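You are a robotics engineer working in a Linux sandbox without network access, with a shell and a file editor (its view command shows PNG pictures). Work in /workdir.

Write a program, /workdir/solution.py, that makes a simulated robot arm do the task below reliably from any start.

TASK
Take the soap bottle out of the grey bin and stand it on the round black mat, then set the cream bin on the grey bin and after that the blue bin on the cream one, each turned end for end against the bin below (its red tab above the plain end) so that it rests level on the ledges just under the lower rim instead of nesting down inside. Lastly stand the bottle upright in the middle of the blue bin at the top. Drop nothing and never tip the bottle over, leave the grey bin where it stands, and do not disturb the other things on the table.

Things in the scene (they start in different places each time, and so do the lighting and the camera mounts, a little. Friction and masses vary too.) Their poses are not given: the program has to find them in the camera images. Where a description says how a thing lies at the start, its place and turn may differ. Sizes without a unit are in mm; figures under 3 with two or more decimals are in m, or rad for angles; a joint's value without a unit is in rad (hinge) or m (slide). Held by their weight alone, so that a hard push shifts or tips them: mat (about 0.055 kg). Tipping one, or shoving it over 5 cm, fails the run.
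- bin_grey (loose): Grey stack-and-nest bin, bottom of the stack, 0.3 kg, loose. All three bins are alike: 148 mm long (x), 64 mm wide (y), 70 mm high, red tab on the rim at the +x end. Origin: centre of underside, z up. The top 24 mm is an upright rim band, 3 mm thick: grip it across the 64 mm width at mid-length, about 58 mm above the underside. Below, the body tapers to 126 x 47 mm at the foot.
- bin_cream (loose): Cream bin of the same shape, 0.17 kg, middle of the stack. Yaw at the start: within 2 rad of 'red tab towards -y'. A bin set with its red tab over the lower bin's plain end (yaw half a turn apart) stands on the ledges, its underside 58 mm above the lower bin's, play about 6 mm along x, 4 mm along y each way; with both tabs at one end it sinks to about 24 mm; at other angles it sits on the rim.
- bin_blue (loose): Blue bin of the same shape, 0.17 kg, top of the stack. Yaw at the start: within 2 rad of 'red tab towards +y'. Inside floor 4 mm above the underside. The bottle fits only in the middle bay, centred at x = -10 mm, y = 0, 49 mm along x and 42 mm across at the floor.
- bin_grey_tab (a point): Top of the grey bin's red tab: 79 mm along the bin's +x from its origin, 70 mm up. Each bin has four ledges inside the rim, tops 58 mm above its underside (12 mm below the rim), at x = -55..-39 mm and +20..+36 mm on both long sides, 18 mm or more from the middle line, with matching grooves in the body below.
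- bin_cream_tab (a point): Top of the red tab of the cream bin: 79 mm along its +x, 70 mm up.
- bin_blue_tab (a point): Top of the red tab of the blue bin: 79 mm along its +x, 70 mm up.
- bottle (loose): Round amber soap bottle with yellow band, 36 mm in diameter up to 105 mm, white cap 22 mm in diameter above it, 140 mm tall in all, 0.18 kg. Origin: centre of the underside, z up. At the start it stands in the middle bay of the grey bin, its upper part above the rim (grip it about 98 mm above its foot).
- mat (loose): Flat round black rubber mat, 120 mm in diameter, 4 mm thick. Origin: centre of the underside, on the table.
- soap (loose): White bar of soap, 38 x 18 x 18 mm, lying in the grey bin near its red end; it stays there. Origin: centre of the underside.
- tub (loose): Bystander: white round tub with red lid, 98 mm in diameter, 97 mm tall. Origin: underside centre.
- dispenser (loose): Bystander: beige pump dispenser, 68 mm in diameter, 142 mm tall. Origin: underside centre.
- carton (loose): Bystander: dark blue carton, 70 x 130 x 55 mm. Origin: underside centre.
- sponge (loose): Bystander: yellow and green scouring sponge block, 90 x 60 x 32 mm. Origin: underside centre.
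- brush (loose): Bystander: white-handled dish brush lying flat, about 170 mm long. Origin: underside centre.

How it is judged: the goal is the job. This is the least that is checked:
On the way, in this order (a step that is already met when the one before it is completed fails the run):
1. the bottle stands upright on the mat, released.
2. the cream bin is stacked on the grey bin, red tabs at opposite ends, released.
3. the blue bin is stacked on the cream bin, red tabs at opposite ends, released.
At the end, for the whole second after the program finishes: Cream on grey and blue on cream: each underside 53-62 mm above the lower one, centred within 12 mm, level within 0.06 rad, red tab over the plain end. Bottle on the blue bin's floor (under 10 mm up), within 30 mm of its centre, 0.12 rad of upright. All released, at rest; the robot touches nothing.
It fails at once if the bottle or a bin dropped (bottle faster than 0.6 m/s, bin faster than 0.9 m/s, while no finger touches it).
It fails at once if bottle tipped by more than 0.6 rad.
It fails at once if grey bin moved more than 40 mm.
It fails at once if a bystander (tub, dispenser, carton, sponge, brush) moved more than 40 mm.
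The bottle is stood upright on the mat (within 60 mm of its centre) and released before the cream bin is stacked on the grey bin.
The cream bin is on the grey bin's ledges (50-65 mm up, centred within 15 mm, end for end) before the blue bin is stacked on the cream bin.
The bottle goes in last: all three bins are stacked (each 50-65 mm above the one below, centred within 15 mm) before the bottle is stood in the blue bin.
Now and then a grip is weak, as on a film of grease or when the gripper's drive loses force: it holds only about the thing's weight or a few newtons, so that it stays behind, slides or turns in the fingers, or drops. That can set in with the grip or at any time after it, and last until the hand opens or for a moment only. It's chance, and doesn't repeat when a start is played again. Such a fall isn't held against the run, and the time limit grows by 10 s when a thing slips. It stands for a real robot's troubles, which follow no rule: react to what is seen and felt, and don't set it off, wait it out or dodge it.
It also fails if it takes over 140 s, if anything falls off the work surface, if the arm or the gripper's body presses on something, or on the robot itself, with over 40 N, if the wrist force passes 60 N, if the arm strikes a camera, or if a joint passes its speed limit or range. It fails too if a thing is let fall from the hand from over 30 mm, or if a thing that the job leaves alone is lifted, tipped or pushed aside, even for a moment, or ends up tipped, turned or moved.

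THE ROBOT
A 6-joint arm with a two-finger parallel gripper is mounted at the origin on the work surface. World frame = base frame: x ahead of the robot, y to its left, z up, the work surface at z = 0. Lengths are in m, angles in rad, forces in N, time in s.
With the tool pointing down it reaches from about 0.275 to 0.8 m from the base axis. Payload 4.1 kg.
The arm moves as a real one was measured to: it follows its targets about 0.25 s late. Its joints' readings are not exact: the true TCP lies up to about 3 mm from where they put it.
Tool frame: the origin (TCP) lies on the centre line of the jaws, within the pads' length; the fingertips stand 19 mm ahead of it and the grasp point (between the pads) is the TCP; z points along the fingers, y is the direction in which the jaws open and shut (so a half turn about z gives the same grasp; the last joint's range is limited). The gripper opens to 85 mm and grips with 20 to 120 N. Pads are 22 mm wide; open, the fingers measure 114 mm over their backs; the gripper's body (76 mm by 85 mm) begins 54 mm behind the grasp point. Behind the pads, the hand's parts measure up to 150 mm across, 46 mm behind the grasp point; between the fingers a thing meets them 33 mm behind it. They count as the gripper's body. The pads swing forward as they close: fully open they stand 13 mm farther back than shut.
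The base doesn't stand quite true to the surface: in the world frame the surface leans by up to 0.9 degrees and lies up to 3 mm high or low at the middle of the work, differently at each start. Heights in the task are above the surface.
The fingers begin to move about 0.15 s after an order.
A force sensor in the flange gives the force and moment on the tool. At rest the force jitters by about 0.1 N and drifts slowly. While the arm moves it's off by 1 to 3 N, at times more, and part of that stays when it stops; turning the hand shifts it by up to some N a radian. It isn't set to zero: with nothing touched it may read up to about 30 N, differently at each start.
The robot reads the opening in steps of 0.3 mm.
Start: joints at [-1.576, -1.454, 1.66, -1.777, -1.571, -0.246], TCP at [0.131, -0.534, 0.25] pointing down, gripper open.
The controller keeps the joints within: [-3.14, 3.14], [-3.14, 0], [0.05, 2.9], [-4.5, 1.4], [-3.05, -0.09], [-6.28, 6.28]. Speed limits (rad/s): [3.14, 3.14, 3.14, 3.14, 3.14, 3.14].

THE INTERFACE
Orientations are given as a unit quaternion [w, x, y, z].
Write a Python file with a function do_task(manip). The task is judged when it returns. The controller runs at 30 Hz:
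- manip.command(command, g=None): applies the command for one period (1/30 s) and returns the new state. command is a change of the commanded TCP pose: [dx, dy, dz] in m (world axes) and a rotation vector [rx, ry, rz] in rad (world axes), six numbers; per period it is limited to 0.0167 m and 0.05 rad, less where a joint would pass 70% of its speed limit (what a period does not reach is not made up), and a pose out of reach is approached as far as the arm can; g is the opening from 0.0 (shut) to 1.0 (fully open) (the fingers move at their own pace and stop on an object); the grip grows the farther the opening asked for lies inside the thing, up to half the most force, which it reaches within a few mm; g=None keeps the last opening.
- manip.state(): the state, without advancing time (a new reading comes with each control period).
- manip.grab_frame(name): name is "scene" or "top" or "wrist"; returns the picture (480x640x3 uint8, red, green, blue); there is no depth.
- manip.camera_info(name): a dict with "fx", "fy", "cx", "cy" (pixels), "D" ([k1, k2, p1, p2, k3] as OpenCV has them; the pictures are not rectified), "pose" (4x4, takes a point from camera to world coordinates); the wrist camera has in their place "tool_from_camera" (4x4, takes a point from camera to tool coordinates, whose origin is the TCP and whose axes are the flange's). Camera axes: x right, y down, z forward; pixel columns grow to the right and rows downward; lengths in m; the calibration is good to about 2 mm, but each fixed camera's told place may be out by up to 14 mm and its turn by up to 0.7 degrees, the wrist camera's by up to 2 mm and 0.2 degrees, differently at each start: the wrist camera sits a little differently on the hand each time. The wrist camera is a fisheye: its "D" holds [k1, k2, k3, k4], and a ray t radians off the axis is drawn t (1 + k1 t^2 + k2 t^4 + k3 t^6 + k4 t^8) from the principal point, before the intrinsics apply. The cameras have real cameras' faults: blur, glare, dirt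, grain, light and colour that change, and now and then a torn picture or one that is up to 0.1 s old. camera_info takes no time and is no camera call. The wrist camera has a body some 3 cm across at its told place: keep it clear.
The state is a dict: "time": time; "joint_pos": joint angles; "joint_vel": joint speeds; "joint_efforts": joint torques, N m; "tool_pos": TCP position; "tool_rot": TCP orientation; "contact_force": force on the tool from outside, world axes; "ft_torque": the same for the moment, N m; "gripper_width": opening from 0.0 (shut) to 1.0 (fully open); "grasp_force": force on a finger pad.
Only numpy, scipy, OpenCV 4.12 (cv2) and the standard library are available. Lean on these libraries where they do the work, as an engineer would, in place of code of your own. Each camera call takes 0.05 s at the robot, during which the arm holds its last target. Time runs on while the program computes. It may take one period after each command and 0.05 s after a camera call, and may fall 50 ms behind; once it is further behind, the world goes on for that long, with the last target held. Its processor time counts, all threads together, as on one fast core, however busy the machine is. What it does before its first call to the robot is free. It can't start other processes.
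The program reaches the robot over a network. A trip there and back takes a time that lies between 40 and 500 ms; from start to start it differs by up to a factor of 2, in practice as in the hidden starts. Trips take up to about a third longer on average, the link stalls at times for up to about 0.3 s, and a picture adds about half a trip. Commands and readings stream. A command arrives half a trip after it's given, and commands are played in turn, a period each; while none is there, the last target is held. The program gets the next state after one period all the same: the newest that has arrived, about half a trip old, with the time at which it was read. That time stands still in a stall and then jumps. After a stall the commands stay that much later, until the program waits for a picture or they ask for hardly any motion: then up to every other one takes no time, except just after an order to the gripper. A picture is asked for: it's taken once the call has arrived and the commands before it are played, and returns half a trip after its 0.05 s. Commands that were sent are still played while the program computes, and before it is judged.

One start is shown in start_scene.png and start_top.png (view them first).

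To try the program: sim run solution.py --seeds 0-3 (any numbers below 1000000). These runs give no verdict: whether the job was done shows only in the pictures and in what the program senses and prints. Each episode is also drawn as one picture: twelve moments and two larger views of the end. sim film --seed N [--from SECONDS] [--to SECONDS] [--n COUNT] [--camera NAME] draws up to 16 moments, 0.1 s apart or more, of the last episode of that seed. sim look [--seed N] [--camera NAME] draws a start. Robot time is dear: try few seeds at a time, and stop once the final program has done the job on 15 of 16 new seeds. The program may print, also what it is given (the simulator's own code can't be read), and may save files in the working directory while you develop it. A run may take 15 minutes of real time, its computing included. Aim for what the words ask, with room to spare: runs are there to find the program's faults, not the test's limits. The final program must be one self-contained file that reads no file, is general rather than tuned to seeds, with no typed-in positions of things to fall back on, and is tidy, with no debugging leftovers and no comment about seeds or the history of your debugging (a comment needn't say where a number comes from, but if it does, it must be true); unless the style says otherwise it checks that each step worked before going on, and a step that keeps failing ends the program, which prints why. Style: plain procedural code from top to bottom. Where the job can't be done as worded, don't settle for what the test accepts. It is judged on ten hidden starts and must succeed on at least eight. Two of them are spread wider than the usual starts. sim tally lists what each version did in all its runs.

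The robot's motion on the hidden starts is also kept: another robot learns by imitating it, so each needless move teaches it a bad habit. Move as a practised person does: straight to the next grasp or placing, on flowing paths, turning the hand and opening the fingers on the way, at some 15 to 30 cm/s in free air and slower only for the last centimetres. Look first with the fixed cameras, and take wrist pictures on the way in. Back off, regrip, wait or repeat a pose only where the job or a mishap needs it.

View /workdir/start_scene.png

View /workdir/start_top.png

```bash
cd /workdir; ls -la; sim --help; sim run --help; sim look --help; sim film --help; nproc; python3 -c "import cv2,scipy,numpy;print(cv2.__version__,scipy.__version__,numpy.__version__)"
```

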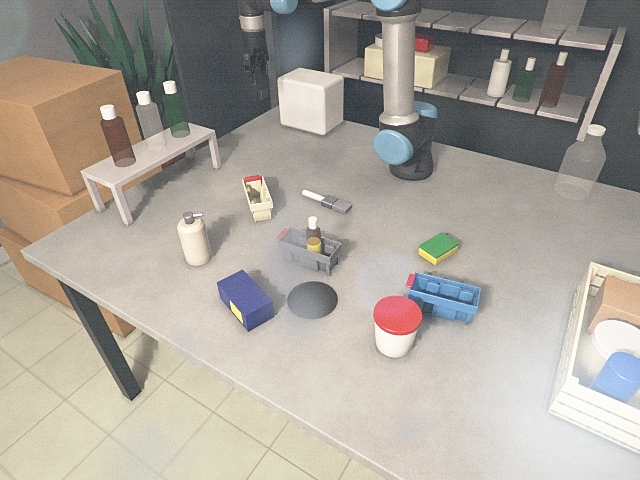

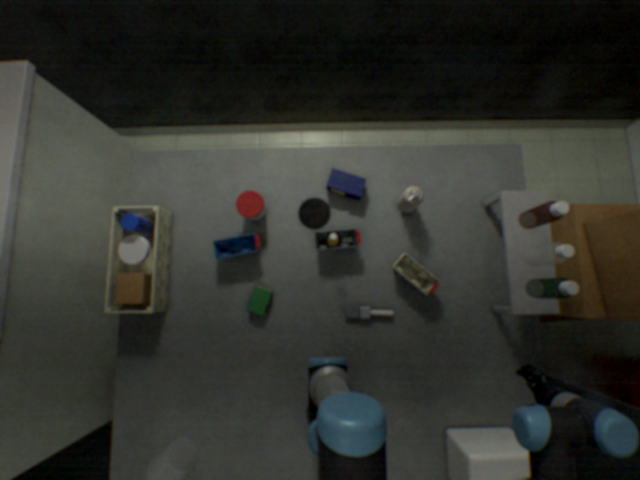

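```text
total 888
drwxr-xr-x  3 agent agent   4096 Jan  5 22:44 .
drwxr-xr-x 23 root  root    4096 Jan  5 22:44 ..
drwxr-xr-x  2 agent agent   4096 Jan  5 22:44 pics
-rw-r--r--  1 agent agent 539705 Jan  1  1970 start_scene.png
-rw-r--r--  1 agent agent 352853 Jan  1  1970 start_top.png
usage: sim [-h] {run,look,film,tally} ...

positional arguments:
  {run,look,film,tally}

options:
  -h, --help            show this help message and exit
usage: sim run [-h] [--seeds SEEDS] [--film] program

positional arguments:
  program

options:
  -h, --help     show this help message and exit
  --seeds SEEDS
  --film
usage: sim look [-h] [--seed SEED] [--camera CAMERA]

options:
  -h, --help       show this help message and exit
  --seed SEED
  --camera CAMERA
usage: sim film [-h] [--seed SEED] [--from START] [--to STOP] [--n N]
                [--camera CAMERA]

options:
  -h, --help       show this help message and exit
  --seed SEED
  --from START
  --to STOP
  --n N
  --camera CAMERA
4
4.12.0 1.16.1 2.3.5
```

```bash
cd /workdir; mkdir -p d; cat > probe.py <<'E'
import numpy as np, cv2, pickle, os, time
def do_task(m):
    k=len([f for f in os.listdir('/workdir/d') if f.startswith('s')])
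    s=m.state(); print(s)
    d={'state':s}
    for n in ['scene','top','wrist']:
        d[n+'_info']=m.camera_info(n); print(n,d[n+'_info'])
        d[n]=m.grab_frame(n); print(m.state()['time'])
    for n in ['scene','top']:
        d[n+'2']=m.grab_frame(n)
    tag='%06d'%(int(abs(d['top_info']['pose'][0][3])*1e9)%1000000)
    print(tag)
    pickle.dump(d,open('/workdir/d/s%s.pkl'%tag,'wb'))
E
time sim run probe.py --seeds 0-1; ls d pics
```

```text
seed 0: ran (5.05 s)
  peaks (forces smoothed over 0.04 s; joint_speed as a share of its limit): {'wrist_N': 0.02, 'joint_speed': 0.0}
  printed:
    {'time': 0.0, 'joint_pos': array([-1.576104, -1.4535  ,  1.660008, -1.777296, -1.5708  , -0.246108]), 'joint_vel': array([ 0.00190479, -0.00079966, -0.0031186 , -0.00196328, -0.00212665,
           -0.00030176]), 'joint_efforts': array([-8.30488790e-02, -2.73837889e+01, -2.27320677e+01, -2.56957009e+00,
           -1.03452648e-02,  1.60634720e-02]), 'tool_pos': array([ 0.13116605, -0.53410943,  0.25030186]), 'tool_rot': array([-2.16423935e-06,  7.86918019e-01, -6.17057559e-01, -4.00288087e-06]), 'contact_force': array([  4.28713086,   7.78677323, -13.01394162]), 'ft_torque': array([ 0.2688967 , -0.02236318,  0.07576884]), 'grasp_force': 0.0, 'gripper_width': 1.0004683840749415}
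    scene {'fx': 431.4, 'fy': 430.9333333333333, 'cx': 329.1466666666667, 'cy': 240.1, 'D': array([-5.457e-02,  6.415e-02,  2.800e-04, -1.000e-05, -2.073e-02]), 'pose': array([[-0.54398044,  0.53363485, -0.64754856,  1.25811984],
           [ 0.83882768,  0.36542337, -0.40352681,  0.45758786],
           [ 0.02129341, -0.76269234, -0.64641085,  0.77850967],
           [ 0.        ,  0.        ,  0.        ,  1.        ]])}
    0.5083
    top {'fx': 332.2857142857143, 'fy': 332.2857142857143, 'cx': 324.6428571428571, 'cy': 240.92857142857142, 'D': array([-0.0238,  0.    ,  0.    ,  0.    ,  0.    ]), 'pose': array([[-0.01301812, -0.99186374,  0.12663666,  0.42700135],
           [-0.99989066,  0.01380139,  0.00530967, -0.00726148],
           [-0.00701423, -0.12655369, -0.99193496,  1.20806874],
           [ 0.        ,  0.        ,  0.        ,  1.        ]])}
    1.3
    wrist {'fx': 213.91, 'fy': 214.27, 'cx': 338.01, 'cy': 243.65, 'D': array([-0.01836, -0.00679,  0.00144, -0.0001 ]), 'tool_from_camera': array([[ 3.93876498e-04, -9.52705615e-01, -3.03894481e-01,
             7.82408535e-02],
           [ 9.99999850e-01,  2.59905364e-04,  4.81295806e-04,
             2.04222547e-02],
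           [-3.79549411e-04, -3.03894625e-01,  9.52705575e-01,
            -1.23867110e-01],
           [ 0.00000000e+00,  0.00000000e+00,  0.00000000e+00,
             1.00000000e+00]])}
    2.0333
    001352
seed 1: ran (4.11 s)
  peaks (forces smoothed over 0.04 s; joint_speed as a share of its limit): {'wrist_N': 0.03, 'joint_speed': 0.0}
  printed:
    {'time': 0.0, 'joint_pos': array([-1.576104, -1.4535  ,  1.659996, -1.777308, -1.5708  , -0.246096]), 'joint_vel': array([-0.00077548,  0.00056294, -0.00269663, -0.0007783 ,  0.00320742,
            0.0026772 ]), 'joint_efforts': array([  0.41042269, -27.79478051, -22.65746352,  -2.54830284,
             0.05346723,   0.03728107]), 'tool_pos': array([ 0.13116601, -0.5341165 ,  0.25030886]), 'tool_rot': array([ 7.31792525e-06,  7.86914317e-01, -6.17062280e-01,  3.35162924e-06]), 'contact_force': array([ 1.03440141, -7.74640674, -3.36453701]), 'ft_torque': array([ 0.02159509, -0.00401754,  0.02449988]), 'grasp_force': 0.0, 'gripper_width': 1.0004683840749415}
    scene {'fx': 431.4, 'fy': 430.9333333333333, 'cx': 329.1466666666667, 'cy': 240.1, 'D': array([-5.457e-02,  6.415e-02,  2.800e-04, -1.000e-05, -2.073e-02]), 'pose': array([[-0.52018957,  0.52919694, -0.67033828,  1.27311972],
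           [ 0.85391824,  0.3361057 , -0.39731172,  0.44558722],
           [ 0.01504837, -0.77909149, -0.6267296 ,  0.71693152],
           [ 0.        ,  0.        ,  0.        ,  1.        ]])}
    0.375
    top {'fx': 332.2857142857143, 'fy': 332.2857142857143, 'cx': 324.6428571428571, 'cy': 240.92857142857142, 'D': array([-0.0238,  0.    ,  0.    ,  0.    ,  0.    ]), 'pose': array([[-0.01983759, -0.99204401,  0.12431872,  0.41445887],
           [-0.99977389,  0.02063543,  0.00513319,  0.01742129],
           [-0.00765772, -0.12418878, -0.99222906,  1.2219506 ],
           [ 0.        ,  0.        ,  0.        ,  1.        ]])}
    1.0083
    wrist {'fx': 213.91, 'fy': 214.27, 'cx': 338.01, 'cy': 243.65, 'D': array([-0.01836, -0.00679,  0.00144, -0.0001 ]), 'tool_from_camera': array([[ 3.93876498e-04, -9.52705615e-01, -3.03894481e-01,
             7.82408752e-02],
           [ 9.99999850e-01,  2.59905364e-04,  4.81295806e-04,
             2.04228344e-02],
           [-3.79549411e-04, -3.03894625e-01,  9.52705575e-01,
            -1.23868479e-01],
           [ 0.00000000e+00,  0.00000000e+00,  0.00000000e+00,
             1.00000000e+00]])}
    1.5
    458866
2 run
d:
s001352.pkl
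s458866.pkl

pics:

real	0m7.069s
user	0m0.028s
sys	0m0.008s
```

```bash
cd /workdir; ls -la . d pics; sim tally; python3 -c "
import pickle,cv2,numpy as np,glob
r=[]
for f in sorted(glob.glob('d/s*.pkl')):
    d=pickle.load(open(f,'rb')); r.append(np.hstack([d[n] for n in ['scene','top','wrist']]))
cv2.imwrite('v.png',np.vstack(r)[...,::-1])"; sim look --seed 2
```

View /workdir/v.png

```text
.:
total 896
drwxr-xr-x  4 agent agent   4096 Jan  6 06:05 .
drwxr-xr-x 23 root  root    4096 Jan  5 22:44 ..
drwxr-xr-x  2 agent agent   4096 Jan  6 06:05 d
drwxr-xr-x  2 agent agent   4096 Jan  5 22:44 pics
-rw-r--r--  1 agent agent    526 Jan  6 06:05 probe.py
-rw-r--r--  1 agent agent 539705 Jan  1  1970 start_scene.png
-rw-r--r--  1 agent agent 352853 Jan  1  1970 start_top.png

d:
total 9016
drwxr-xr-x 2 agent agent    4096 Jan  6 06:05 .
drwxr-xr-x 4 agent agent    4096 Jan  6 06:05 ..
-rw-r--r-- 1 agent agent 4609971 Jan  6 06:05 s001352.pkl
-rw-r--r-- 1 agent agent 4609971 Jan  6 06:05 s458866.pkl

pics:
total 8
drwxr-xr-x 2 agent agent 4096 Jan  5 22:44 .
drwxr-xr-x 4 agent agent 4096 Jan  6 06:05 ..
version 1, probe.py: 2 runs, on seeds 0-1; peak wrist force 0 N, highest fall 0 mm, largest shift of a thing to be left alone 0 mm
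The program as it stands hasn't run.
picture: /workdir/pics/look_1.png
```

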